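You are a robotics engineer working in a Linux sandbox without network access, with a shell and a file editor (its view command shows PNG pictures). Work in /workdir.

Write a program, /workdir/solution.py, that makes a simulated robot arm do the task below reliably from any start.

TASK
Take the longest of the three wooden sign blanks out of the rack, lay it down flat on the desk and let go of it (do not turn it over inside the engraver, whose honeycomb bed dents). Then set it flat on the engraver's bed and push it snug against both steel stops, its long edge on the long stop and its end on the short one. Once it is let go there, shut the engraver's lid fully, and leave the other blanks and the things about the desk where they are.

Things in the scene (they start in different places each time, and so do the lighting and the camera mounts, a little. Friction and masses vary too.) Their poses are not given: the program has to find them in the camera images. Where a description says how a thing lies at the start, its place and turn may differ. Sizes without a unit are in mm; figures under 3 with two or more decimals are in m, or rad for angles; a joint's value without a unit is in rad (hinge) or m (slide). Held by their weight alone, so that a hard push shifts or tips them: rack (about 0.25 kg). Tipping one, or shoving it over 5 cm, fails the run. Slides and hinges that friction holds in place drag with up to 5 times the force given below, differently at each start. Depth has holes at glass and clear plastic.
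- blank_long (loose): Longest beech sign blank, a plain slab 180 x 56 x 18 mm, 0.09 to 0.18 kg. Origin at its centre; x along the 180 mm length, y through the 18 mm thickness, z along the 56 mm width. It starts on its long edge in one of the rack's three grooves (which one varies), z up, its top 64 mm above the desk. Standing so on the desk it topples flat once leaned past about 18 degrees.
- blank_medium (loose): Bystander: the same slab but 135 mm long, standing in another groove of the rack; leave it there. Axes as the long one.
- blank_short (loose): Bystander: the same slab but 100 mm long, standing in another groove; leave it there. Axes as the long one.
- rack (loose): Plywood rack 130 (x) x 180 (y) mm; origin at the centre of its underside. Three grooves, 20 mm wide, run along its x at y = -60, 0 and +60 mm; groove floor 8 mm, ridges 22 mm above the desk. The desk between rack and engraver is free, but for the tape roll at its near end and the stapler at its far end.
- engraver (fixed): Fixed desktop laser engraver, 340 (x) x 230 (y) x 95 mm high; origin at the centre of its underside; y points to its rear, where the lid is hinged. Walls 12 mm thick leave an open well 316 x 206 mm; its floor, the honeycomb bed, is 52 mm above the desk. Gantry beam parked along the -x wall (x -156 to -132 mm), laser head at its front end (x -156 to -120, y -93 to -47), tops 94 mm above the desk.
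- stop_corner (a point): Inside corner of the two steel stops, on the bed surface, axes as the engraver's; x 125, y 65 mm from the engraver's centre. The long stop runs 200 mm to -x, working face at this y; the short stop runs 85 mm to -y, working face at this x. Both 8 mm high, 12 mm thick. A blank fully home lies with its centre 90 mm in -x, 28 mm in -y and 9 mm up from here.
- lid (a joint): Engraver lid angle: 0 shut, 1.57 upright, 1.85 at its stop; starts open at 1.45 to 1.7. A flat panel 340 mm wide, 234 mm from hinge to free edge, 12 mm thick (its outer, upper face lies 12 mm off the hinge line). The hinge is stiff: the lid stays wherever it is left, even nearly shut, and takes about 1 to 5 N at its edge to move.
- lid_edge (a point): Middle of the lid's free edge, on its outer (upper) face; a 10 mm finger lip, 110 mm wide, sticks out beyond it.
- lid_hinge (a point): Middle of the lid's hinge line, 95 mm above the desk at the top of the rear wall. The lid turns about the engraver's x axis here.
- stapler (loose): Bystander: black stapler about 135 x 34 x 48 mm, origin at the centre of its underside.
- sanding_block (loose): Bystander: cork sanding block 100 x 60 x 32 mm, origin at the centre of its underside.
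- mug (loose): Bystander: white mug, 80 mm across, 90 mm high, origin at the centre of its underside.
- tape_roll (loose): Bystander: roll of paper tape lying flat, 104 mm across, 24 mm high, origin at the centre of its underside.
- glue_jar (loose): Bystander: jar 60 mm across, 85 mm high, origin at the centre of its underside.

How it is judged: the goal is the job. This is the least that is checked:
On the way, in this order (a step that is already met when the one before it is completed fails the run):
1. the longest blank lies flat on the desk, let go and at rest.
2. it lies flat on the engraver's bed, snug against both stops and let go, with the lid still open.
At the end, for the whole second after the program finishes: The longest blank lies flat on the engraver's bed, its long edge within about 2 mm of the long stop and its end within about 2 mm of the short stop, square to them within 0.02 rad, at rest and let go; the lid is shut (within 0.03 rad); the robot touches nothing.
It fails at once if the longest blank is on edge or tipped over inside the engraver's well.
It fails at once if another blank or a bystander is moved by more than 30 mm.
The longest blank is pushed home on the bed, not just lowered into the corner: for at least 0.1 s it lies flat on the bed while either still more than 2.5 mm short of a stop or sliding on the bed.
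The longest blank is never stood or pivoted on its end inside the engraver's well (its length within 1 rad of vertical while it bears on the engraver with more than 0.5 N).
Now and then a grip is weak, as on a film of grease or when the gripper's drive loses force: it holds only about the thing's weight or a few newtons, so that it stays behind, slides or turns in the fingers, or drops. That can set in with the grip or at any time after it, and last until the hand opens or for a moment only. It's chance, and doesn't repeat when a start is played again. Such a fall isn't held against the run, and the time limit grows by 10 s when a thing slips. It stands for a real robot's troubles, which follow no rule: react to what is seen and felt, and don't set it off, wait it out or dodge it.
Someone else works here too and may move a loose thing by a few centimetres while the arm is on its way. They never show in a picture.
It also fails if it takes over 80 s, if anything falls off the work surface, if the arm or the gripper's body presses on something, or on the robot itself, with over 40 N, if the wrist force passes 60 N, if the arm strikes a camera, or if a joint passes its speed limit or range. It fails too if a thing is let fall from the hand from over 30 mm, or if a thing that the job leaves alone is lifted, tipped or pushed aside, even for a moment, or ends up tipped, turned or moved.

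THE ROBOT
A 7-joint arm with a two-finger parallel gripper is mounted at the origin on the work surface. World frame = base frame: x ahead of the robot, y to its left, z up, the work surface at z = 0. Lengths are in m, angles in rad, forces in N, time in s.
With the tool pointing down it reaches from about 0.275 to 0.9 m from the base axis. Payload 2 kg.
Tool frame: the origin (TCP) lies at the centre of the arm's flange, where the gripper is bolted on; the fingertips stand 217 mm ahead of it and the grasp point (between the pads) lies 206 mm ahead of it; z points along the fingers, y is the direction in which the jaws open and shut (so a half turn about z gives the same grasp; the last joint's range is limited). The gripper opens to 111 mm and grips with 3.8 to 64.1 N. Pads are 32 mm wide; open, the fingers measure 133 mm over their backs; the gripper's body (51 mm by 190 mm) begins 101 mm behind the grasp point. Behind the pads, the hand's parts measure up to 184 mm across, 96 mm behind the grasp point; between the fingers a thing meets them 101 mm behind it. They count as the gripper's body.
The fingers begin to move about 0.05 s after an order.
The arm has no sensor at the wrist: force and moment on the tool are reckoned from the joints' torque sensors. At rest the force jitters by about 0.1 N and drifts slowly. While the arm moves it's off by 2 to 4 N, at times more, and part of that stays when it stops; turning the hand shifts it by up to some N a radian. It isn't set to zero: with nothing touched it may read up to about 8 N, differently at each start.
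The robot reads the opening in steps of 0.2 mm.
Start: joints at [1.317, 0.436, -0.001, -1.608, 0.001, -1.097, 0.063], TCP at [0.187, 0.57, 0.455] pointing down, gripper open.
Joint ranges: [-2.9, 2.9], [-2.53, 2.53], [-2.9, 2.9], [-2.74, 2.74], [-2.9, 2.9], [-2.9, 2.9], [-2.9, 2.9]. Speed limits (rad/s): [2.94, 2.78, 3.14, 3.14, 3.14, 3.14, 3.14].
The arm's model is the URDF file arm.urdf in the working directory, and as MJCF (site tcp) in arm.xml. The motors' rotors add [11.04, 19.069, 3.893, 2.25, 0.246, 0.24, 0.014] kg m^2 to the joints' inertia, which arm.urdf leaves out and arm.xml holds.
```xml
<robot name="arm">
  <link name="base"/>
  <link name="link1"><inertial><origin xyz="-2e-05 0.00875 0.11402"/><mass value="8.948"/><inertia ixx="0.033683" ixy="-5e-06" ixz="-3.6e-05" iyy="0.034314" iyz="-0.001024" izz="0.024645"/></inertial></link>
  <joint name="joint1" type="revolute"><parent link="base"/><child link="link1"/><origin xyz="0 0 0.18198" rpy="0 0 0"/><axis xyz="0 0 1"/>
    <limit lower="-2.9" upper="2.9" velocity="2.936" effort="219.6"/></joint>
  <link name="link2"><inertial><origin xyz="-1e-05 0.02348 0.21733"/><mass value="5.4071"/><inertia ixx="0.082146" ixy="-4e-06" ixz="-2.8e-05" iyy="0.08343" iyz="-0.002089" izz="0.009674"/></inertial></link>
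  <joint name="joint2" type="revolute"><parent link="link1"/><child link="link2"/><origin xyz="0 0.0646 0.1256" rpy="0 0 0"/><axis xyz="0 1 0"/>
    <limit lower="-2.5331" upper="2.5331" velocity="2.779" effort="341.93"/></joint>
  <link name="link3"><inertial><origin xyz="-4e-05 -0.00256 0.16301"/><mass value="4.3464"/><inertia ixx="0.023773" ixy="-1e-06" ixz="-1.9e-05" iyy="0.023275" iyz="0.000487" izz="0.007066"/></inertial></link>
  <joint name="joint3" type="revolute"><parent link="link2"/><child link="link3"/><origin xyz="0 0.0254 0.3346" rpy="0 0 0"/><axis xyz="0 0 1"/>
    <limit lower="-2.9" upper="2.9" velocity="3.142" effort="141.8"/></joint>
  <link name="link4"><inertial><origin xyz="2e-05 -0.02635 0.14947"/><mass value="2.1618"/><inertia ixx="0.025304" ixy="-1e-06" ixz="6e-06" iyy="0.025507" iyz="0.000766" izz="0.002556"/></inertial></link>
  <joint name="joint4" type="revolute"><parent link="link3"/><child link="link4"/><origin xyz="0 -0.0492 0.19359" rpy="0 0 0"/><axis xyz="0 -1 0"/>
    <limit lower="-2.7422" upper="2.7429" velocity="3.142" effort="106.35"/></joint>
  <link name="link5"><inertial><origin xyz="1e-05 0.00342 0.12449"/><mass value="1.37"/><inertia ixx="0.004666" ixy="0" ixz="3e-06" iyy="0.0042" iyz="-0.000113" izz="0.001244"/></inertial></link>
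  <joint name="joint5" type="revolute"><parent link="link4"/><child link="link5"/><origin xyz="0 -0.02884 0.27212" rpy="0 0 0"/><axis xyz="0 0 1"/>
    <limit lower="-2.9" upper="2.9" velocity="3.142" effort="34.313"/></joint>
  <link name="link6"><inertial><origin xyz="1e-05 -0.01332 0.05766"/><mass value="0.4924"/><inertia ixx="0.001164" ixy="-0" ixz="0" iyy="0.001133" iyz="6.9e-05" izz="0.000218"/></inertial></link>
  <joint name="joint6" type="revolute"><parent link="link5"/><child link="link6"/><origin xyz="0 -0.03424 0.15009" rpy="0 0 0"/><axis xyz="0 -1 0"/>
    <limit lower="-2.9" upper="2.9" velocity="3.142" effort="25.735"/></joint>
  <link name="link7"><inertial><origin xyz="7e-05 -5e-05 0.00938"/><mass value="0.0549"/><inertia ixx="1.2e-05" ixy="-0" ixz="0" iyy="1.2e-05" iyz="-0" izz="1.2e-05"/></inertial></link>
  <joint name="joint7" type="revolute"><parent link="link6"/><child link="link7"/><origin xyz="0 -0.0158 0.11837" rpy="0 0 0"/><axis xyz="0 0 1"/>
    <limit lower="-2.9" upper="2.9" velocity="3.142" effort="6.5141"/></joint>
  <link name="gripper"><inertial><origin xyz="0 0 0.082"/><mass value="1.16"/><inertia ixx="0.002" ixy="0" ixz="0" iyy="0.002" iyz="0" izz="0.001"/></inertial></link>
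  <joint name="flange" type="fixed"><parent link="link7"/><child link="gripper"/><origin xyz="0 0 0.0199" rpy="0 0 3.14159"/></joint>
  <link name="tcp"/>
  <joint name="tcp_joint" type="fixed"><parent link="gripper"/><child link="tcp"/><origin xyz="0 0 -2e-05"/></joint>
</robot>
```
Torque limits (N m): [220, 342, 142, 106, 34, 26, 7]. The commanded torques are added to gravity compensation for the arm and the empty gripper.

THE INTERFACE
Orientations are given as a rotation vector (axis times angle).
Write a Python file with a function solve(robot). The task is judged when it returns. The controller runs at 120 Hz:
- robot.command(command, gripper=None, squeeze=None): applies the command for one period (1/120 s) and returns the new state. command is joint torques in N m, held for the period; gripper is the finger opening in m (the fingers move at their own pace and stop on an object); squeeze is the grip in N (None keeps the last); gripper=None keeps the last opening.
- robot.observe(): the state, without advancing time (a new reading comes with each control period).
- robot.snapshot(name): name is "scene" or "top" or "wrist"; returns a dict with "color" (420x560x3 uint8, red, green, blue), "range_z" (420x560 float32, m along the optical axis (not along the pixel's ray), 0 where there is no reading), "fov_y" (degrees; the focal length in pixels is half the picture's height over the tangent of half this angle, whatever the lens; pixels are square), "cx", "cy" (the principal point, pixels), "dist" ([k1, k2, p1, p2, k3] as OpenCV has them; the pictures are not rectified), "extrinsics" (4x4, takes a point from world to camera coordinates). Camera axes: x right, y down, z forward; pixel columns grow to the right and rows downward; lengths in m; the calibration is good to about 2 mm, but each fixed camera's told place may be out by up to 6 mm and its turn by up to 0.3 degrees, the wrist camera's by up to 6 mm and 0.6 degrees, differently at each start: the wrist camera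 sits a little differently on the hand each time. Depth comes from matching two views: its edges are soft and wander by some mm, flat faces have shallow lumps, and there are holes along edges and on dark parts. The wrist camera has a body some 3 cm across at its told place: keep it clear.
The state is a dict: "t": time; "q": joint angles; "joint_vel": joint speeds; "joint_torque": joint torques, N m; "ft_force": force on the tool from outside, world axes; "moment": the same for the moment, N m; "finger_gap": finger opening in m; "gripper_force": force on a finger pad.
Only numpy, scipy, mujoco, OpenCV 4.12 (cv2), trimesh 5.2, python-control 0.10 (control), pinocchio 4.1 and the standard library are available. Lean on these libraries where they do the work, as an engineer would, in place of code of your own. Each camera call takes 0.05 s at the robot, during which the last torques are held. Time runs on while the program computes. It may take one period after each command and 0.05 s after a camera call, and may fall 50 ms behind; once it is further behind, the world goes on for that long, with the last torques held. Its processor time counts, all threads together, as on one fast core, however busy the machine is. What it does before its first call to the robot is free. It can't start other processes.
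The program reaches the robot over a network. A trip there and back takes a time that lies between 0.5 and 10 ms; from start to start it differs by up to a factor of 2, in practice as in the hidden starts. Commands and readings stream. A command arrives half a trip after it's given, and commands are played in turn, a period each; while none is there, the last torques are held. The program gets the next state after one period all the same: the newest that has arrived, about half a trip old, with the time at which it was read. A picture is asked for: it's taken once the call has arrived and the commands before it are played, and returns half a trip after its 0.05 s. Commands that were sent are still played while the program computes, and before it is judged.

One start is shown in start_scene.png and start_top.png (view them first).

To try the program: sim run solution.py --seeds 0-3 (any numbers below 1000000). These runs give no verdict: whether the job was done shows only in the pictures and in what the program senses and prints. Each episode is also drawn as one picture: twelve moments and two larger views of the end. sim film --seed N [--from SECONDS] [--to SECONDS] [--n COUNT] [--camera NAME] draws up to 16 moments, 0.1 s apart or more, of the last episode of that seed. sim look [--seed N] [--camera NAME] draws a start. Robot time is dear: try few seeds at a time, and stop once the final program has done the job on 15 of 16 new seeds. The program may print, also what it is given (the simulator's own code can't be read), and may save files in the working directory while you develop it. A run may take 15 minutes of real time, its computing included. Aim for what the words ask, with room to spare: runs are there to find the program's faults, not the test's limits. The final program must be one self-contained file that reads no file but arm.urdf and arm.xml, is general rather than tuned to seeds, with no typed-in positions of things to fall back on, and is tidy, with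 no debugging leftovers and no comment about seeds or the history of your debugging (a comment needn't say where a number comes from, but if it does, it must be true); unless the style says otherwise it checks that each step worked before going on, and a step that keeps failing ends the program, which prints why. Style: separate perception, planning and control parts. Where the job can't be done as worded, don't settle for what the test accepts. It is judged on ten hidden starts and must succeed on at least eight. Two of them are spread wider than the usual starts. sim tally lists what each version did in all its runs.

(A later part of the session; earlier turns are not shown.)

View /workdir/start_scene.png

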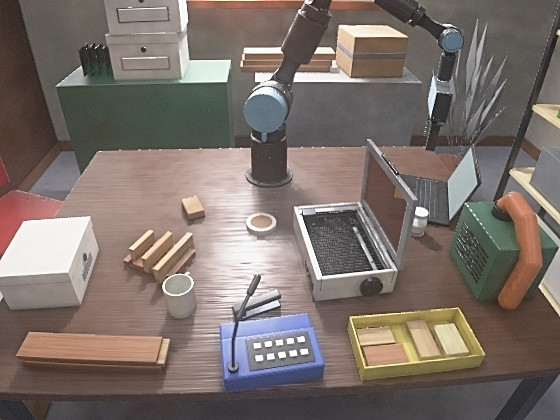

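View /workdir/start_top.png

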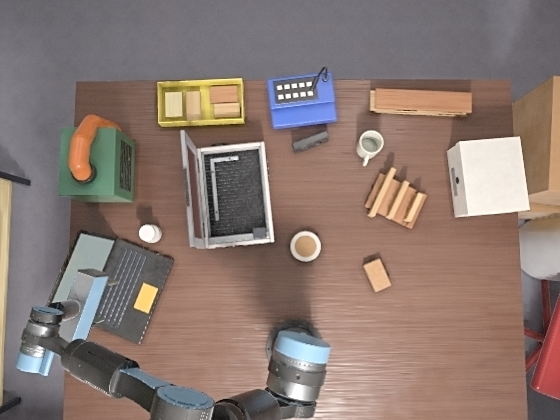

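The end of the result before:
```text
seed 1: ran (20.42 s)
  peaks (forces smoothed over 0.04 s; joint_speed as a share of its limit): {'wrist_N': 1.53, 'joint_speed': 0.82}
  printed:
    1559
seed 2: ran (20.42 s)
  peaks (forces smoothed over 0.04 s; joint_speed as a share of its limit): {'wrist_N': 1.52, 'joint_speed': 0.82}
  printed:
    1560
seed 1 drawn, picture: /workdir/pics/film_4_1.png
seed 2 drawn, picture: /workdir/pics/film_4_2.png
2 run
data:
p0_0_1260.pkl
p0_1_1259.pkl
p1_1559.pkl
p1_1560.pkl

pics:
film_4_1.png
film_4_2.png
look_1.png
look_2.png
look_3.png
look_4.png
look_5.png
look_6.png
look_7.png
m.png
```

```bash
cd /workdir; cat > dev/u.py <<'E'
import pickle,numpy as np,cv2,mujoco,glob
np.set_printoptions(precision=4,suppress=True,linewidth=170)
m=mujoco.MjModel.from_xml_path('/workdir/arm.xml');DD=mujoco.MjData(m)
def fk(q):
    DD.qpos[:]=q;mujoco.mj_kinematics(m,DD);T=np.eye(4);T[:3,:3]=DD.site_xmat[0].reshape(3,3);T[:3,3]=DD.site_xpos[0];return T
def cloud(s):
    h,w=s['range_z'].shape;f=h/2/np.tan(np.radians(s['fov_y'])/2)
    K=np.array([[f,0,s['cx']],[0,f,s['cy']],[0,0,1]])
    u,v=np.meshgrid(np.arange(w),np.arange(h))
    n=cv2.undistortPoints(np.stack([u,v],-1).reshape(-1,1,2).astype(np.float64),K,s['dist']).reshape(h,w,2)
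    z=s['range_z'];P=np.dstack([n*z[...,None],z]);E=np.linalg.inv(s['extrinsics'])
    return P@E[:3,:3].T+E[:3,3],z>0
def zim(P,ok,lo=-.01,hi=.12):
    im=cv2.applyColorMap(np.clip((P[...,2]-lo)/(hi-lo)*255,0,255).astype(np.uint8),cv2.COLORMAP_TURBO);im[~ok]=0;return im
E
cat > dev/v1.py <<'E'
from u import *
D,L=pickle.load(open('data/p1_1559.pkl','rb'))
o=[np.vstack([D[i]['color'][...,::-1],zim(*cloud(D[i]))]) for i in (3,4,7,8,9,11)]
cv2.imwrite('pics/m.png',np.hstack(o[:3]));cv2.imwrite('pics/m2.png',np.hstack(o[3:]))
cv2.imwrite('pics/m3.png',np.hstack([cv2.resize(D[i]['color'][...,::-1],None,fx=1.6,fy=1.6) for i in (5,13)]))
t=L[:,0];qr=L[:,1:8];v=L[:,8:15];q=L[:,15:22];qd=L[:,22:29];tau=L[:,29:36];ff=L[:,36:43];F=L[:,43:46]
print('err max',abs(qr-v/120-q).max(0),'vmax',abs(qd).max(0))
for j in range(7):
    k=abs(v[:,j])>.03
    if k.sum()>20:
        A=np.c_[np.sign(v[k,j]),v[k,j],ff[k,j],np.ones(k.sum())];c=np.linalg.lstsq(A,(tau-ff)[k,j],rcond=None)[0];print(j,c,np.std((tau-ff)[k,j]-A@c))
for i in range(0,len(t),25): print(round(t[i],2),(fk(q[i])@[0,0,.217,1]-fk(qr[i]-v[i]/120)@[0,0,.217,1])[:3]*1000,F[i].round(1),(tau-ff)[i].round(1),L[i,46].round(4))
try:
    import matplotlib;print('mpl')
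except: pass
E
python dev/v1.py
```

View /workdir/pics/m.png

View /workdir/pics/m2.png

View /workdir/pics/m3.png

View /workdir/pics/film_4_1.png

```text
err max [0.001  0.0013 0.0001 0.0025 0.0007 0.0052 0.0405] vmax [1.3797 0.3815 0.0062 0.4505 0.0089 0.699  2.4531]
0 [ 2.8698  3.5238 -0.0019  0.0004] 0.8731742818736465
1 [5.5543 7.6667 0.0002 0.0288] 1.5393660065640893
3 [1.4543 0.8132 0.0251 0.0311] 0.2680179929283629
5 [0.3491 0.1567 0.0207 0.0002] 0.044495605808295674
6 [ 0.0726  0.1984 -0.0942  0.0034] 0.02777402635645097
0.0 [0. 0. 0.] [-0.4 -3.4 -0.8] [ 1.1  0.1 -0.5 -0.3 -0.  -0.  -0. ] 0.1111
0.21 [-0.0247  0.0347  0.0261] [-0.4 -3.4 -0.8] [-0.2 -0.4 -0.4 -0.4 -0.  -0.  -0. ] 0.1111
0.48 [0.0081 0.0063 0.0244] [-0.4 -3.3 -0.8] [-0.9  1.3  0.2 -0.2  0.   0.   0. ] 0.1111
0.74 [-0.0027  0.0113  0.0079] [-0.4 -3.4 -0.6] [-0.5 -1.2  0.  -0.2 -0.   0.  -0. ] 0.1111
0.95 [-0.0121  0.0208 -0.0089] [-0.4 -3.3 -0.8] [ 0.5 -1.7 -0.2  0.1 -0.  -0.   0. ] 0.1111
1.22 [ 0.1652  0.3264 -0.5592] [-0.2 -2.5 -0.5] [ 3.3 -6.2 -0.1  1.5 -0.  -0.4  0. ] 0.1111
1.42 [ 0.285   0.269  -0.4757] [ 0.4 -1.3 -1.9] [ 2.5 -9.5  0.2  1.6 -0.  -0.4  0. ] 0.1111
1.63 [ 0.0209  0.1758 -0.1886] [ 0.3 -2.  -0.2] [ 3.1 -9.9  0.   1.7 -0.  -0.5  0.1] 0.1111
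1.84 [-0.0223  0.0271 -0.0505] [-1.6 -2.6 -0.6] [ 2.2 -6.  -0.   1.8 -0.  -0.4  0.1] 0.1111
2.05 [-0.0973 -0.1411  0.1575] [ 0.8 -1.8  0.7] [ 3.7 -2.3  0.8  1.2 -0.  -0.3  0.1] 0.1111
2.26 [-0.6887  0.0001  0.8115] [ 0.3  0.6 -0.8] [-3.2 -7.  -0.5 -1.5 -0.2  0.4  0.1] 0.1111
2.47 [-0.7073 -0.7047  0.4185] [-2.2 -2.  -1.7] [-5.  -6.7  0.1 -1.9 -0.2  0.4  0.1] 0.1111
2.68 [-0.4556  0.0106  0.1283] [-1.6 -1.6 -1.8] [-6.1 -7.5 -1.2 -1.6 -0.4  0.3  0.1] 0.1111
2.88 [-0.3069  0.2549 -0.0436] [-4.  -3.6 -0.8] [-6.5 -7.1 -0.1 -1.2 -0.4  0.4  0.1] 0.1111
3.09 [-0.8414 -0.2062 -0.4631] [-4.6 -2.7 -3.2] [-7.1  9.7 -0.1  2.  -0.5  0.3  0.1] 0.1111
3.3 [ 0.4951  0.1792 -0.2526] [-5.3 -4.5 -0.7] [-5.4  7.1  0.4  1.6 -0.5 -0.4  0.1] 0.1111
3.51 [ 0.9875  0.152  -0.0862] [-3.4 -1.3 -2. ] [-3.   6.9  0.5  1.7 -0.5 -0.3  0.1] 0.1111
3.72 [0.267  0.0591 0.0036] [-3.6 -0.6 -2.6] [-2.   7.4  1.4  1.4 -0.5 -0.3  0.1] 0.1111
3.92 [ 0.1338 -0.1675  0.0293] [-3.6 -0.2 -2.6] [ 0.1  4.   1.   1.1 -0.4 -0.3  0.1] 0.1111
4.19 [-0.1509 -0.4579  0.6425] [-4.1 -0.9 -2. ] [ 3.1  6.9  1.1 -2.  -0.4  0.3  0.1] 0.1111
4.4 [-0.71   -0.5244  0.5329] [-6.7 -2.  -1.5] [ 3.   6.6  1.1 -1.4 -0.4  0.4  0.3] 0.1111
4.61 [-0.2254 -0.1876  0.1998] [-7.7 -1.5  1.7] [ 2.4  6.2  1.  -1.6 -0.4  0.4  0.4] 0.1111
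4.82 [-0.0576 -0.1259  0.0926] [-6.   0.5 -0.3] [ 4.   3.7  0.8 -1.7 -0.3  0.4  0.5] 0.1111
5.03 [ 0.0161 -0.0588  0.0235] [-5.9  3.3 -0.9] [ 3.5  7.1  1.4 -2.  -0.3  0.4  0.4] 0.1111
5.23 [ 0.0433 -0.0683 -0.0217] [-5.9  6.6 -0.2] [ 3.6  7.5  1.3 -1.8 -0.3  0.4  0.2] 0.1111
5.44 [ 0.0758 -0.0571 -0.0357] [-6.7  3.4  1. ] [ 2.2  6.8  1.  -1.6 -0.3  0.3  0.1] 0.1111
5.65 [ 0.0253 -0.0485 -0.0303] [-7.   3.6  0.7] [ 2.6  4.7  1.1 -1.2 -0.2  0.3 -0. ] 0.1111
5.92 [ 0.034  -0.0686 -0.069 ] [-7.1  3.6  1. ] [ 2.8  6.7  1.3 -1.3 -0.2  0.3 -0.1] 0.1111
6.12 [ 0.0287 -0.069  -0.077 ] [-7.3  3.7  0.7] [ 1.7  3.2  1.2 -1.  -0.2  0.3 -0.1] 0.1111
6.39 [ 0.0035 -0.0645 -0.0834] [-8.5  3.8  0.7] [ 0.5  2.7  0.8 -1.1 -0.2  0.3 -0.1] 0.1111
6.66 [ 0.0219  0.0122 -0.0555] [-8.1  4.   0.5] [-1.9  2.4  1.3 -1.1 -0.2  0.3 -0.1] 0.1111
6.87 [ 0.3656  0.4418 -0.3193] [-5.9  6.5 -1. ] [-4.1 -9.6  0.6 -1.5 -0.2 -0.  -0.2] 0.1111
7.08 [ 1.1471  0.3762 -0.1233] [-7.7  2.7 -1.9] [-3.4 -6.3  1.1 -1.7 -0.2 -0.4 -0.4] 0.1111
7.28 [ 0.4794  0.1457 -0.1034] [-8.2  2.  -0.7] [-4.  -8.1  0.9 -1.3 -0.2 -0.3 -0.6] 0.1111
7.49 [-0.5906 -0.0558 -0.7226] [-7.4  1.3  0.6] [-5.3 -7.4  0.8  1.8 -0.2 -0.4 -0.5] 0.1111
7.7 [-0.3138 -0.1539  0.1952] [-4.9 -1.8 -0.2] [-3.4  5.7  1.6  1.7 -0.1 -0.3 -0.4] 0.1111
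7.91 [-0.0572 -0.2017  0.2402] [-5.4 -3.5 -1.3] [-3.2  5.7  1.2  1.2 -0.1 -0.3 -0.2] 0.1111
8.12 [-0.0355 -0.1381  0.0482] [-4.  -3.2  0.7] [-3.5  7.1  1.7  1.1 -0.1 -0.3 -0. ] 0.1111
8.32 [-0.0159 -0.1952  0.0495] [-3.8 -3.1  0.8] [-2.4  4.3  1.7  1.5 -0.  -0.3  0.1] 0.1111
8.6 [-0.312  -0.0644  0.1991] [-4.8 -1.4  0.9] [-1.2  3.4  1.7 -0.1  0.   0.2  0.1] 0.1111
8.81 [-0.5677  0.191   0.7151] [-5.8 -0.6  0.8] [-5.1  4.1  1.3 -1.9 -0.   0.4 -0.2] 0.1111
9.02 [-0.937   0.2351 -0.4258] [-4.8 -4.  -1.5] [-5.9  6.3  1.5  2.3  0.   0.4 -0.2] 0.1111
9.22 [-0.4419  0.0967 -0.2536] [-4.6 -1.3 -0.8] [-3.9  9.   1.6  1.6  0.1  0.4 -0.2] 0.1111
9.43 [-0.1982 -0.1357 -0.132 ] [-4.9 -4.2 -1.7] [-3.9  7.9  1.3  1.6  0.1  0.3 -0.1] 0.1111
9.64 [-0.1111 -0.3152  0.0208] [-4.7 -2.   0.4] [-2.7  8.2  1.8  1.4  0.2  0.4 -0.1] 0.1111
9.85 [-0.0463 -0.2891  0.0062] [-4.9 -1.3  0.8] [-1.2  5.   1.4  1.4  0.3  0.3 -0. ] 0.1111
10.12 [-0.0625 -0.3025 -0.0106] [-4.9 -1.3  0.5] [0.1 3.9 2.2 1.1 0.4 0.3 0.1] 0.1111
10.32 [-0.0636 -0.3171 -0.0224] [-5.5 -2.1  0.7] [1.5 3.4 2.1 1.2 0.4 0.3 0.3] 0.1111
10.53 [-0.05   -0.3206 -0.0042] [-7.   1.3 -1.1] [2.1 0.6 1.8 1.2 0.4 0.3 0.5] 0.1111
10.74 [-0.0711 -0.2846  0.0022] [-5.6  0.3 -0.2] [2.4 1.3 1.7 0.8 0.5 0.3 0.5] 0.1111
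10.95 [ 0.0116 -0.1436 -0.0222] [-7.2  3.5 -1.8] [ 4.1 -1.   1.6  1.   0.5  0.3  0.4] 0.1111
11.16 [ 0.0649 -0.0547 -0.0391] [-5.6  4.  -1.5] [ 3.6 -0.7  1.4  0.   0.5  0.3  0.2] 0.1111
11.37 [ 0.1097  0.0401 -0.0298] [-6.1  2.8 -1.4] [ 2.  -2.3  1.8  0.1  0.4  0.3  0. ] 0.1111
11.58 [ 0.1168  0.06   -0.0496] [-5.9  2.7 -1.5] [ 3.  -5.2  2.2  0.8  0.4  0.3 -0.1] 0.1111
11.84 [ 0.0958  0.047  -0.0546] [-6.2  2.7 -1.8] [ 1.1 -5.2  1.3  0.1  0.4  0.2  0.1] 0.1111
12.05 [ 0.1007  0.0529 -0.0498] [-5.5  2.9 -0.3] [ 1.9 -5.2  1.5  0.   0.4  0.3  0.3] 0.1111
12.26 [0.0986 0.0304 0.0117] [-5.1  5.2 -0.2] [ 2.1 -5.5  1.8 -0.2  0.4  0.2  0.5] 0.1111
12.47 [0.1226 0.0178 0.0871] [-2.6  7.   1.3] [-0.6 -1.2  1.9 -0.3  0.4  0.2  0.5] 0.1111
12.68 [0.1084 0.0494 0.0551] [-1.5  7.9  1.4] [ 1.1 -3.8  1.5 -0.3  0.4  0.2  0.3] 0.1111
12.88 [0.1473 0.0207 0.0827] [-0.7  6.2 -0.8] [ 1.3 -4.4  1.2 -0.4  0.3  0.2  0.1] 0.1111
13.09 [0.1484 0.0687 0.0772] [-0.2  6.2 -1.1] [ 0.1 -2.9  1.7 -0.6  0.3  0.2 -0. ] 0.1111
13.36 [0.1357 0.0695 0.0733] [-0.1  6.1 -0.8] [-0.3 -3.8  1.4 -0.5  0.3  0.2 -0.1] 0.1111
13.57 [0.1362 0.0395 0.0604] [ 0.2  6.2 -0.8] [-0.8 -3.2  1.5 -0.9  0.3  0.2 -0.2] 0.1111
13.78 [0.1711 0.0622 0.0727] [ 0.2  6.8 -2.9] [-0.5 -3.1  1.3 -1.2  0.3  0.1 -0.4] 0.1111
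13.98 [0.1295 0.0549 0.0601] [-3.3  6.4 -0.3] [-0.6 -1.5  1.3 -1.3  0.2  0.2 -0.5] 0.1111
14.19 [0.0925 0.0697 0.0489] [-3.4  5.9 -0.6] [-0.8 -1.9  1.  -1.4  0.2  0.1 -0.4] 0.1111
14.4 [0.0762 0.0427 0.0637] [-8.2  3.9 -1.1] [-1.4  1.1  0.6 -1.5  0.2  0.2 -0.2] 0.1111
14.61 [0.0589 0.0766 0.0261] [-6.8  4.9 -1.7] [-1.5 -1.3  1.2 -1.   0.2  0.2 -0.1] 0.1111
14.82 [-0.2904  0.2816  0.3418] [-6.8  4.6 -1. ] [-2.4  5.5  1.  -1.6  0.2  0.4 -0.1] 0.0888
15.02 [-0.1576  0.1813  0.2391] [-6.6  1.4 -0.4] [-3.   6.3  0.7 -1.   0.1  0.4 -0.3] 0.0511
15.23 [-0.0417  0.1312  0.0702] [-7.2  2.1 -2.8] [-3.2  4.8  0.7 -0.7  0.1  0.4 -0.5] 0.05
15.44 [-0.0156  0.0156  0.0135] [-4.8 -0.6  0. ] [-2.   6.3  1.1 -1.3  0.1  0.4 -0.5] 0.05
15.65 [ 0.042  -0.0004  0.0078] [-6.1 -2.5 -2.1] [-2.8  9.6  1.2 -1.8  0.2  0.3 -0.3] 0.05
15.86 [-0.0266 -0.0227 -0.0505] [-7.4 -1.7 -1.8] [-1.1  3.4  1.6 -1.4  0.2  0.3 -0.1] 0.05
16.07 [-0.0144 -0.0305 -0.071 ] [-7.6 -1.8 -1.5] [-1.9  4.8  0.6 -1.3  0.1  0.3  0. ] 0.05
16.33 [-0.0089 -0.0493 -0.0733] [-7.6 -1.8 -1.4] [-2.   4.   0.7 -1.1  0.2  0.3  0.1] 0.05
16.54 [-0.2844 -0.3536 -0.3729] [-7.5 -1.9 -0.7] [ 3.2 -8.   1.6 -1.5  0.2  0.3  0.1] 0.05
16.75 [-0.1692 -0.1483 -0.3206] [-7.9 -2.2  0. ] [ 2.6 -4.6  0.5 -1.4  0.2  0.3  0.1] 0.05
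16.96 [-0.0242 -0.0175 -0.0565] [-7.  -2.5 -0.7] [ 3.7 -6.8  0.7 -1.2  0.2  0.4  0.1] 0.05
17.17 [ 0.0538 -0.0153  0.0128] [-6.3 -1.5  0.6] [ 4.1 -5.1  1.  -1.8  0.2  0.3  0.1] 0.05
17.38 [ 0.0199  0.0302 -0.0324] [-4.9 -2.  -1.3] [ 2.3 -7.7  0.9 -1.1  0.2  0.3  0.1] 0.05
17.58 [-0.0112 -0.0154  0.0246] [-5.1 -1.9 -0.7] [ 3.5 -5.6  0.9 -1.2  0.2  0.4  0.1] 0.05
17.79 [-0.0186  0.0042 -0.0117] [-5.4 -1.4 -1. ] [ 2.7 -5.   0.8 -1.5  0.2  0.3  0.1] 0.05
18.0 [ 0.0143  0.069  -0.0102] [-5.5 -1.5 -0.7] [ 3.9 -6.3  1.2 -1.1  0.3  0.3  0.1] 0.021
18.21 [0.0252 0.0468 0.011 ] [-5.6 -1.6 -0.8] [ 0.9 -4.3  0.3 -1.1  0.2  0.4  0.1] 0.0004
18.42 [0.0401 0.0774 0.0206] [-5.7 -1.7 -0.6] [ 0.8 -5.   0.8 -1.2  0.2  0.4  0.1] 0.0004
18.62 [0.0155 0.071  0.0085] [-5.7 -1.8 -0.7] [ 0.4 -2.9  0.4 -1.4  0.2  0.3  0.1] 0.0004
18.89 [-0.0137  0.0994 -0.0109] [-5.7 -1.8 -0.7] [ 0.3 -2.1  0.5 -1.2  0.2  0.3  0.1] 0.0004
mpl
```

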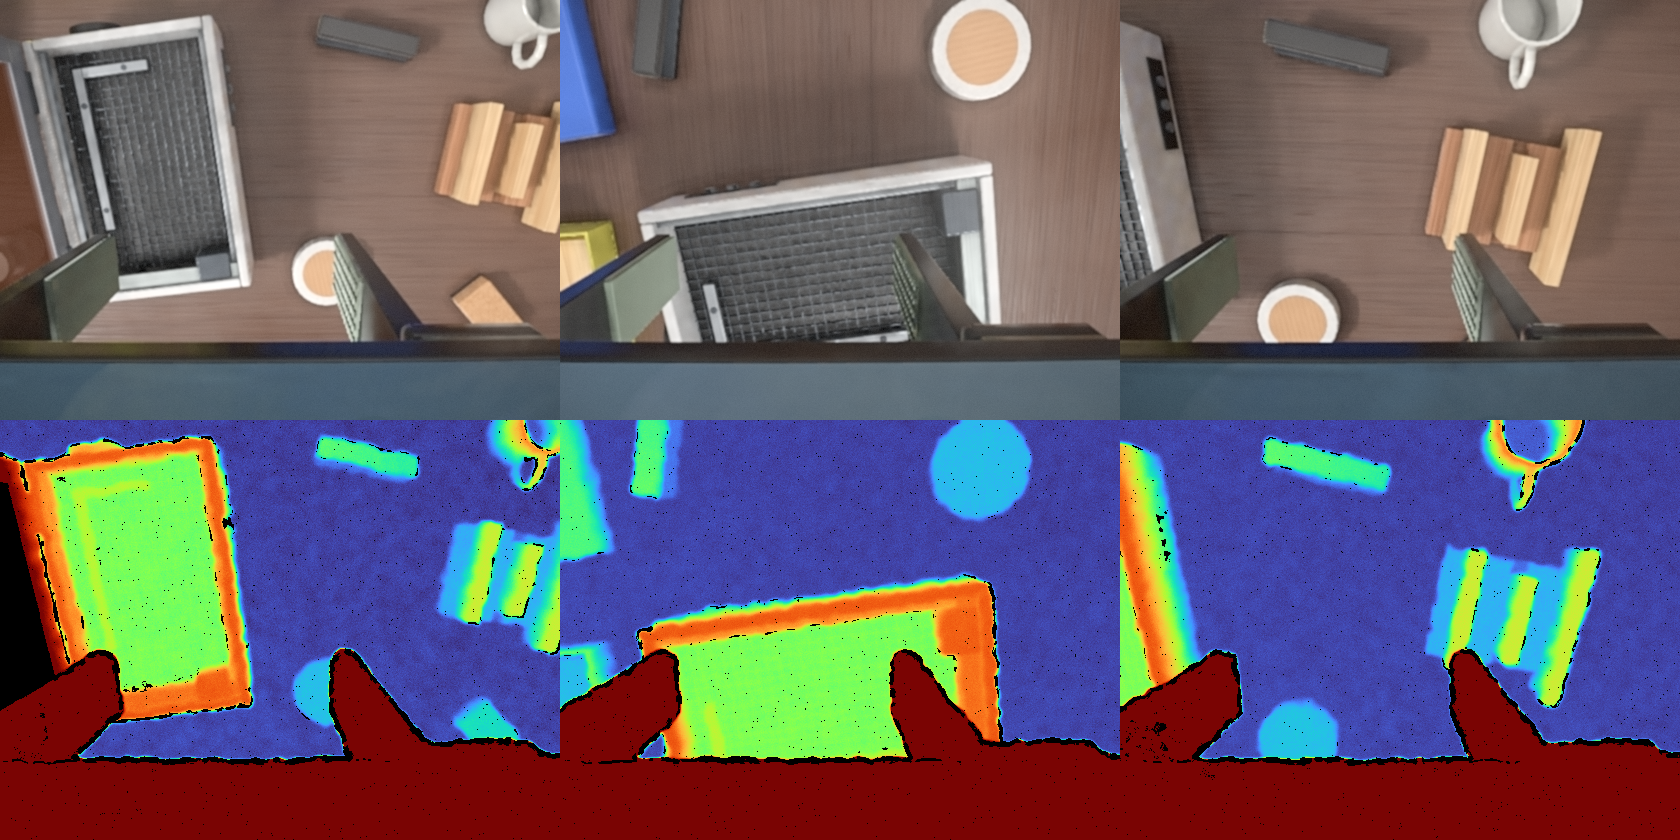

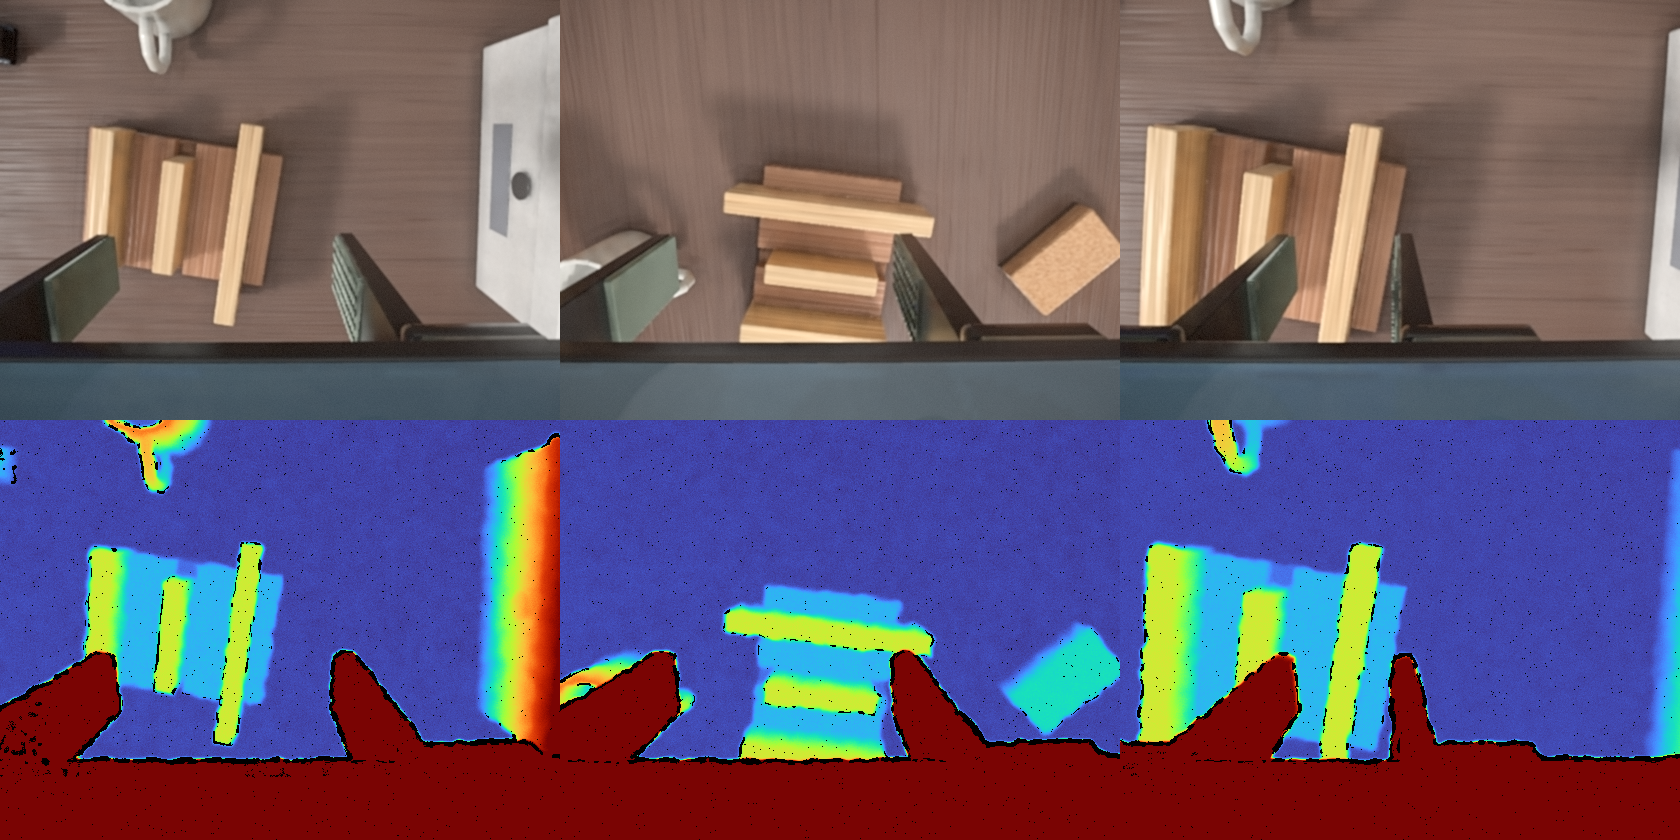

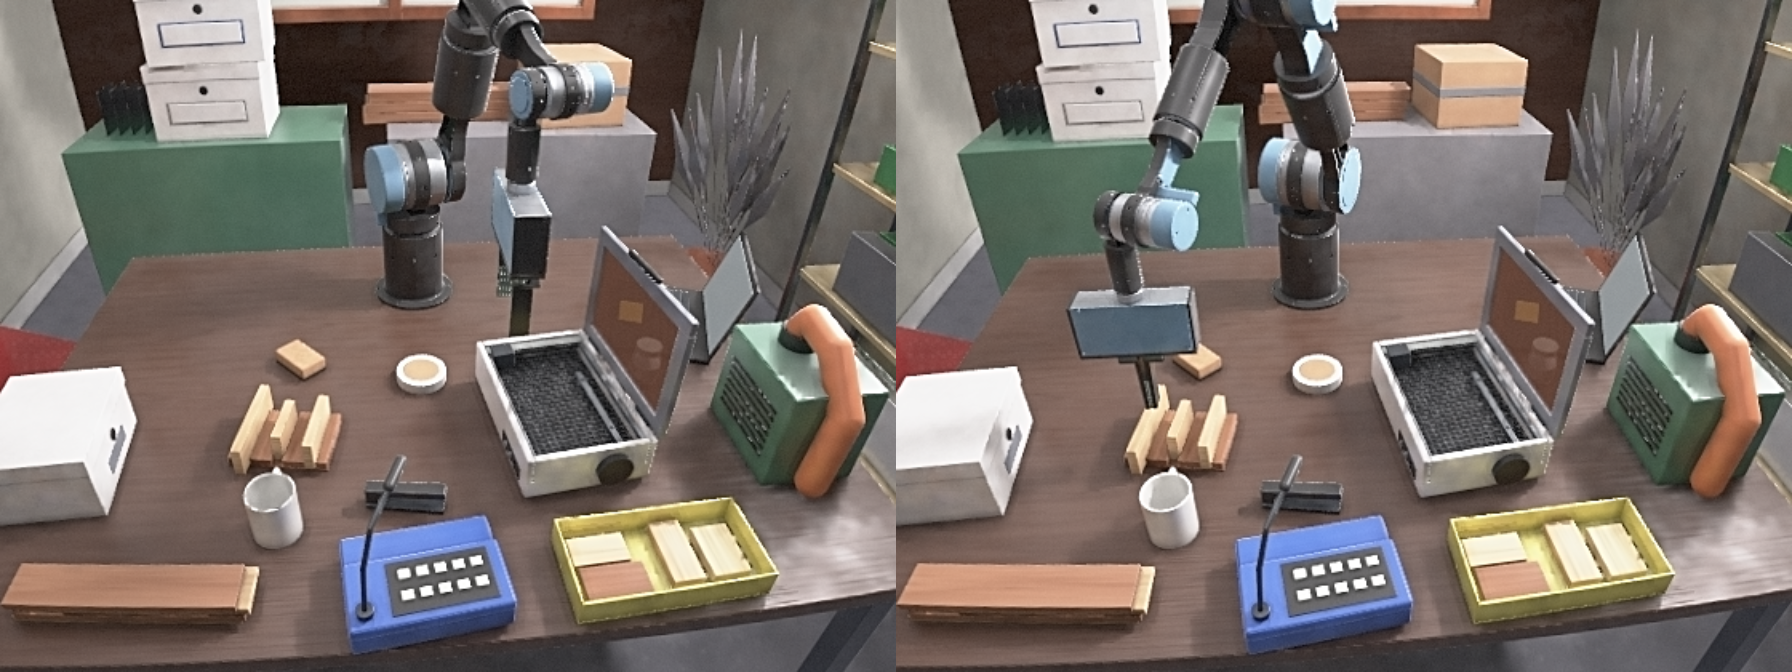

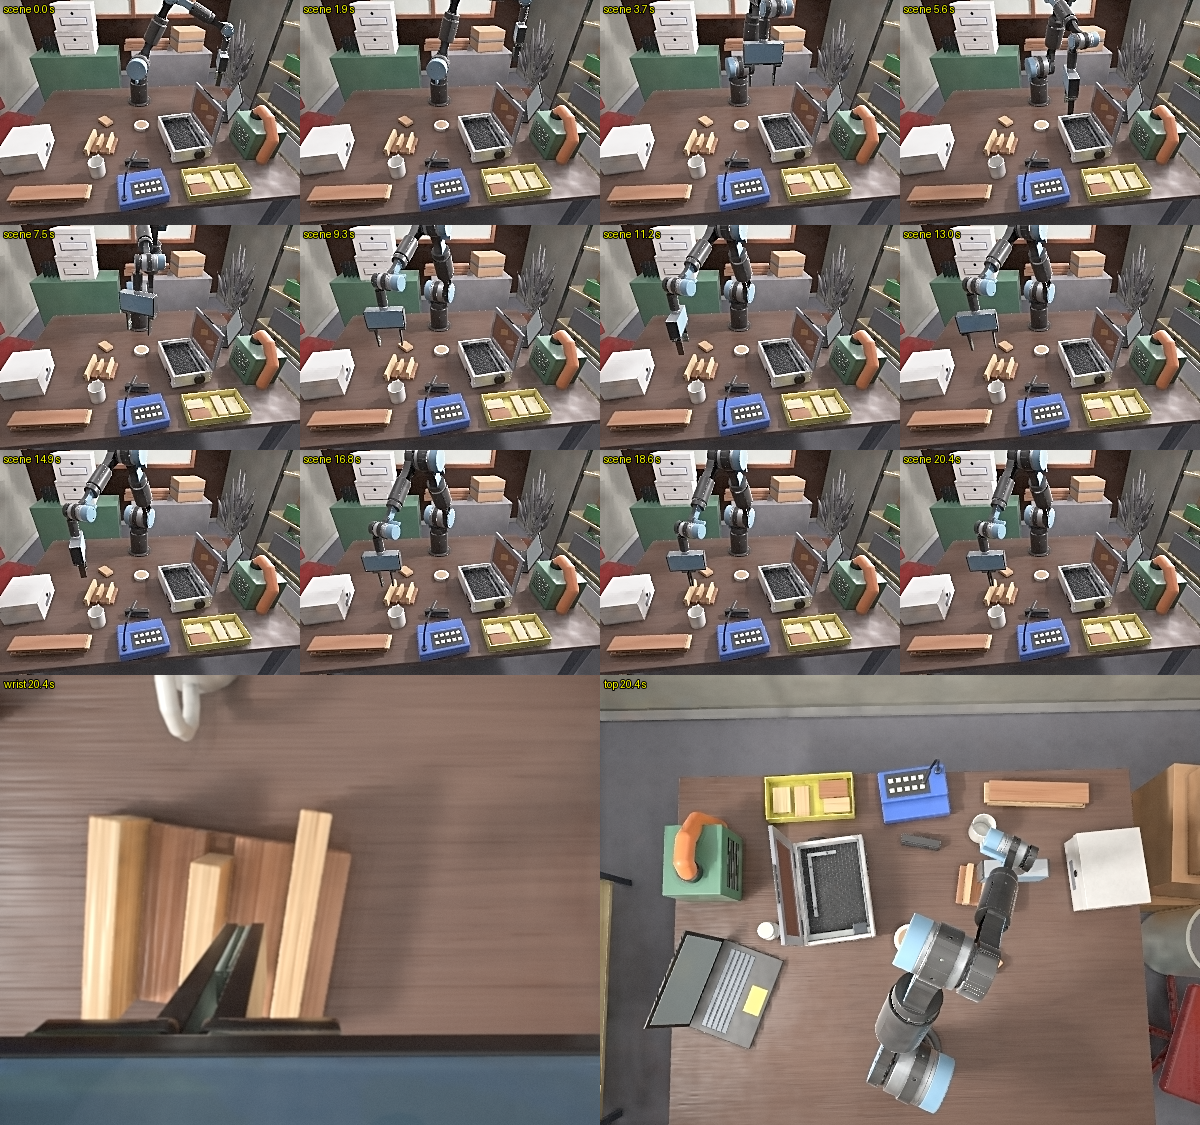

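```bash
cd /workdir; cat > dev/v2.py <<'E'
from u import *
import matplotlib;matplotlib.use('Agg');import matplotlib.pyplot as plt
fig,ax=plt.subplots(2,3,figsize=(18,12))
for r,f in enumerate(sorted(glob.glob('data/p1_*'))):
  D,L=pickle.load(open(f,'rb'));print(f)
  for i,d in enumerate(D):
    if d['name']!='wrist':continue
    P,ok=cloud(d);T=fk(d['s']['q']);Q=(P-T[:3,3])@T[:3,:3]
    k=ok&(abs(P[...,2])<.012)
    for _ in range(3):
        A=np.c_[Q[k][:,:2]-[.068,.023],np.ones(k.sum())];c=np.linalg.lstsq(A,P[k][:,2],rcond=None)[0]
        res=P[...,2]-((Q[...,:2]-[.068,.023])@c[:2]+c[2]);k=ok&(abs(res)<.003)
    g=d['s']['finger_gap']
    b=ok&(Q[...,2]>.07)&(Q[...,2]<.095)&(abs(Q[...,1]-.023)<.03)&(Q[...,0]>.01)
    pl=ok&(Q[...,2]>.175)&(Q[...,2]<.205)&(abs(Q[...,0])<.008)&(abs(Q[...,1]+g/2)<.012)
    pr=ok&(Q[...,2]>.165)&(Q[...,2]<.205)&(abs(Q[...,0])<.008)&(abs(Q[...,1]-g/2)<.012)
    print(i,'h %.3f'%T[2,3],'plane',c*1000,'sd %.2f'%(res[k].std()*1e3),'body %.2f'%(np.median(Q[b][:,0])*1e3),'pads %.2f %.2f'%(1e3*np.median(Q[pl][:,1]+g/2),1e3*np.median(Q[pr][:,1]-g/2)))
    if i>=7:
        k=(ok&(abs(res-.064)<.004)&(Q[...,2]>.23)).astype(np.uint8);k=cv2.morphologyEx(k,cv2.MORPH_CLOSE,np.ones((3,3)))
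        n,lab,st,_=cv2.connectedComponentsWithStats(k)
        for j in range(1,n):
            if st[j,4]>500:
                (cx,cy),(w,h),a=cv2.minAreaRect((P[(lab==j)&ok][:,:2]*1000).astype(np.float32))
                if max(w,h)>150 and min(w,h)<30:print('      ',np.array([cx,cy,w,h,a]).round(1))
    if i==8:
        k=ok&(Q[...,2]<.23);q=Q[k]*1000
        ax[r,0].scatter(q[:,1],q[:,2],s=.2,c=q[:,0],cmap='jet');ax[r,1].scatter(q[:,0],q[:,2],s=.2,c=q[:,1],cmap='jet')
    if i==12:
        k=ok&(Q[...,2]<.23);q=Q[k]*1000
        ax[r,2].scatter(q[:,1],q[:,2],s=.2,c=q[:,0],cmap='jet')
for a in ax.flat:a.set_aspect(1);a.grid()
plt.tight_layout();plt.savefig('pics/m.png',dpi=90)
E
python dev/v2.py 2>/dev/null
```

View /workdir/pics/m.png

```text
data/p1_1559.pkl
2 h 0.455 plane [-3.5001 -1.1413 -0.8763] sd 0.93 body 22.69 pads -3.92 -3.48
3 h 0.617 plane [-3.243  -1.3175 -1.3451] sd 1.17 body 22.67 pads -3.90 -3.54
4 h 0.487 plane [-3.5464 -1.456  -0.9671] sd 0.97 body 22.68 pads -3.94 -3.56
7 h 0.517 plane [-3.1823 -1.1719 -1.0696] sd 1.01 body 22.67 pads -3.90 -3.36
       [589.2 135.8 243.4  11.2   7.6]
       [ 526.2 -317.6   19.3  177.7   81.3]
8 h 0.417 plane [-3.4487 -1.2815 -0.7871] sd 0.88 body 22.67 pads -3.74 -3.71
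       [ 565.6 -557.6  246.7   11.6    5.7]
       [ 526.6 -319.3   17.8  178.6   81.6]
9 h 0.417 plane [-3.8995 -1.2219 -0.7991] sd 0.87 body 22.67 pads -3.79 -3.41
       [ 533.7 -320.2   20.8  174.8   81.2]
10 h 0.417 plane [-3.4898 -1.2546 -0.8082] sd 0.87 body 22.62 pads -3.79 -3.59
       [ 533.4 -327.1   17.1  176.    81.5]
11 h 0.327 plane [-3.7454 -1.3445 -0.5414] sd 0.79 body 22.68 pads -3.38 -2.18
12 h 0.327 plane [-3.5639 -1.4114 -0.5385] sd 0.77 body 22.69 pads 7.12 6.85
data/p1_1560.pkl
2 h 0.455 plane [-0.2838  5.4705 -3.531 ] sd 0.94 body 20.38 pads 1.30 1.78
3 h 0.617 plane [-0.6895  5.2381 -4.4432] sd 1.16 body 20.37 pads 1.41 1.69
4 h 0.487 plane [-0.835   5.23   -3.7345] sd 0.98 body 20.39 pads 1.32 1.91
7 h 0.517 plane [-0.6445  5.5986 -3.968 ] sd 1.02 body 20.36 pads 1.30 1.75
       [573.9  86.3   8.5 195.5  84.9]
       [ 430.5 -405.4   26.3  150.6   43. ]
8 h 0.417 plane [-0.7332  5.5573 -3.4341] sd 0.88 body 20.36 pads 1.29 1.69
       [ 562.7 -566.9  250.5   14.7    5.1]
9 h 0.417 plane [-0.6821  5.4043 -3.4442] sd 0.88 body 20.38 pads 1.23 1.81
       [ 443.3 -402.4   18.8  177.3   44.3]
10 h 0.417 plane [-0.5833  5.3591 -3.4288] sd 0.87 body 20.38 pads 1.41 1.85
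       [ 449.8 -405.    19.6  178.1   45.2]
11 h 0.327 plane [-0.8719  5.6058 -2.9654] sd 0.78 body 20.38 pads 1.33 1.76
12 h 0.327 plane [-0.7572  5.4611 -2.9717] sd 0.77 body 20.36 pads 11.59 11.30
```

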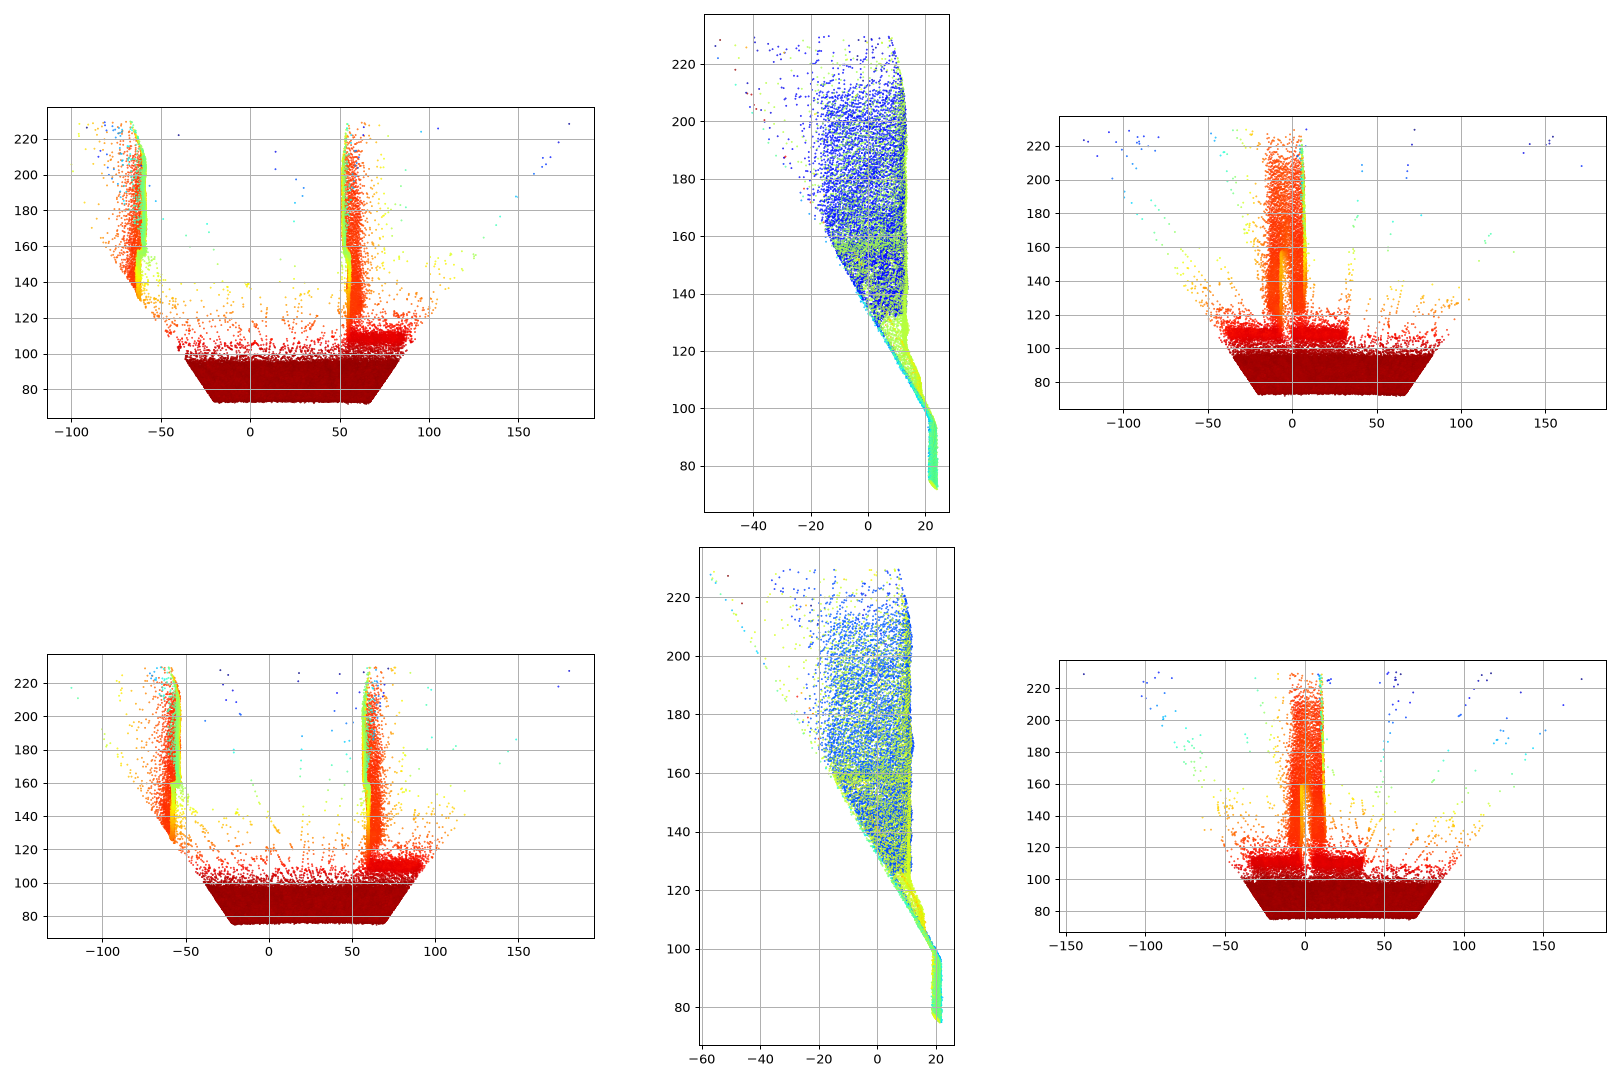

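```bash
cd /workdir; cat > dev/v3.py <<'E'
from u import *
import matplotlib;matplotlib.use('Agg');import matplotlib.pyplot as plt
fig,ax=plt.subplots(2,2,figsize=(18,14));ax=ax.ravel()
D,L=pickle.load(open('data/p1_1559.pkl','rb'))
P,ok=cloud(D[0]);q=P[ok];s=ax[0].scatter(-q[:,1],q[:,0],c=q[:,2],s=2,vmin=0,vmax=.35,cmap='nipy_spectral');plt.colorbar(s);ax[0].set_xlim(-.8,.9);ax[0].set_ylim(-.1,1.1)
Q=np.vstack([cloud(D[i])[0][cloud(D[i])[1]&(D[i]['range_z']>.24)] for i in (3,7,8)])[::2]
ax[1].scatter(-Q[:,1],Q[:,0],c=Q[:,2],s=.3,vmin=0,vmax=.2,cmap='nipy_spectral')
P,ok=cloud(D[3]);q=P[ok&(D[3]['range_z']>.24)];a=.133;R=np.array([[np.cos(a),-np.sin(a)],[np.sin(a),np.cos(a)]]);e=(q[:,:2]-[.545,.2])@R
k=(abs(e[:,0])<.19)&(abs(e[:,1])<.2);ax[2].scatter(e[k,1],q[k,2],s=.3,c=e[k,0],cmap='jet')
P,ok=cloud(D[1]);q=P[ok];e=(q[:,:2]-[.545,.2])@R
k=(abs(e[:,0])<.19)&(abs(e[:,1])<.2);ax[3].scatter(e[k,1],q[k,2],s=1,c=e[k,0],cmap='jet')
for a in ax.flat:a.set_aspect(1);a.grid()
plt.tight_layout();plt.savefig('pics/m.png',dpi=90)
print([D[8]['color'][v,u] for u,v in[(245,180),(205,200),(400,150),(100,180),(120,180)]])
E
python dev/v3.py 2>/dev/null
```

View /workdir/pics/m.png

```text
[array([226, 190, 149], dtype=uint8), array([149, 107,  83], dtype=uint8), array([124, 101,  90], dtype=uint8), array([230, 198, 160], dtype=uint8), array([156, 114,  74], dtype=uint8)]
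```

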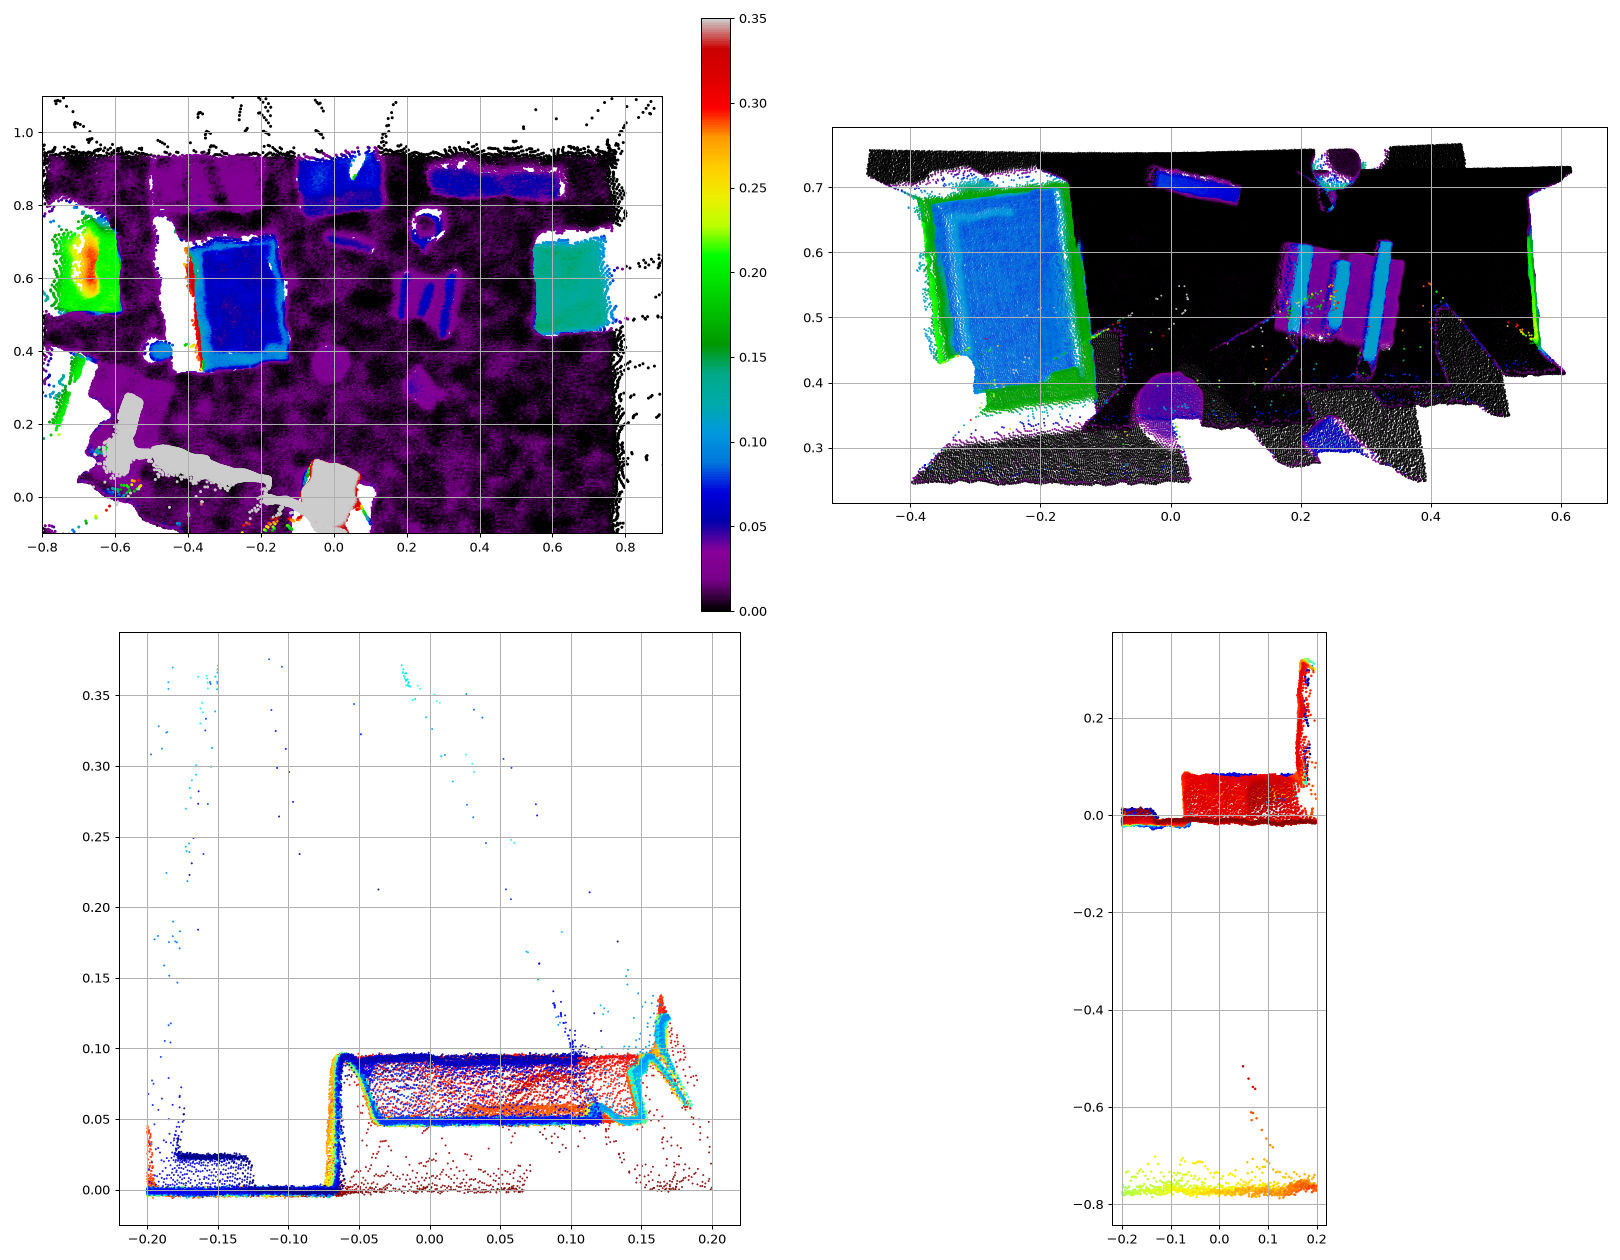

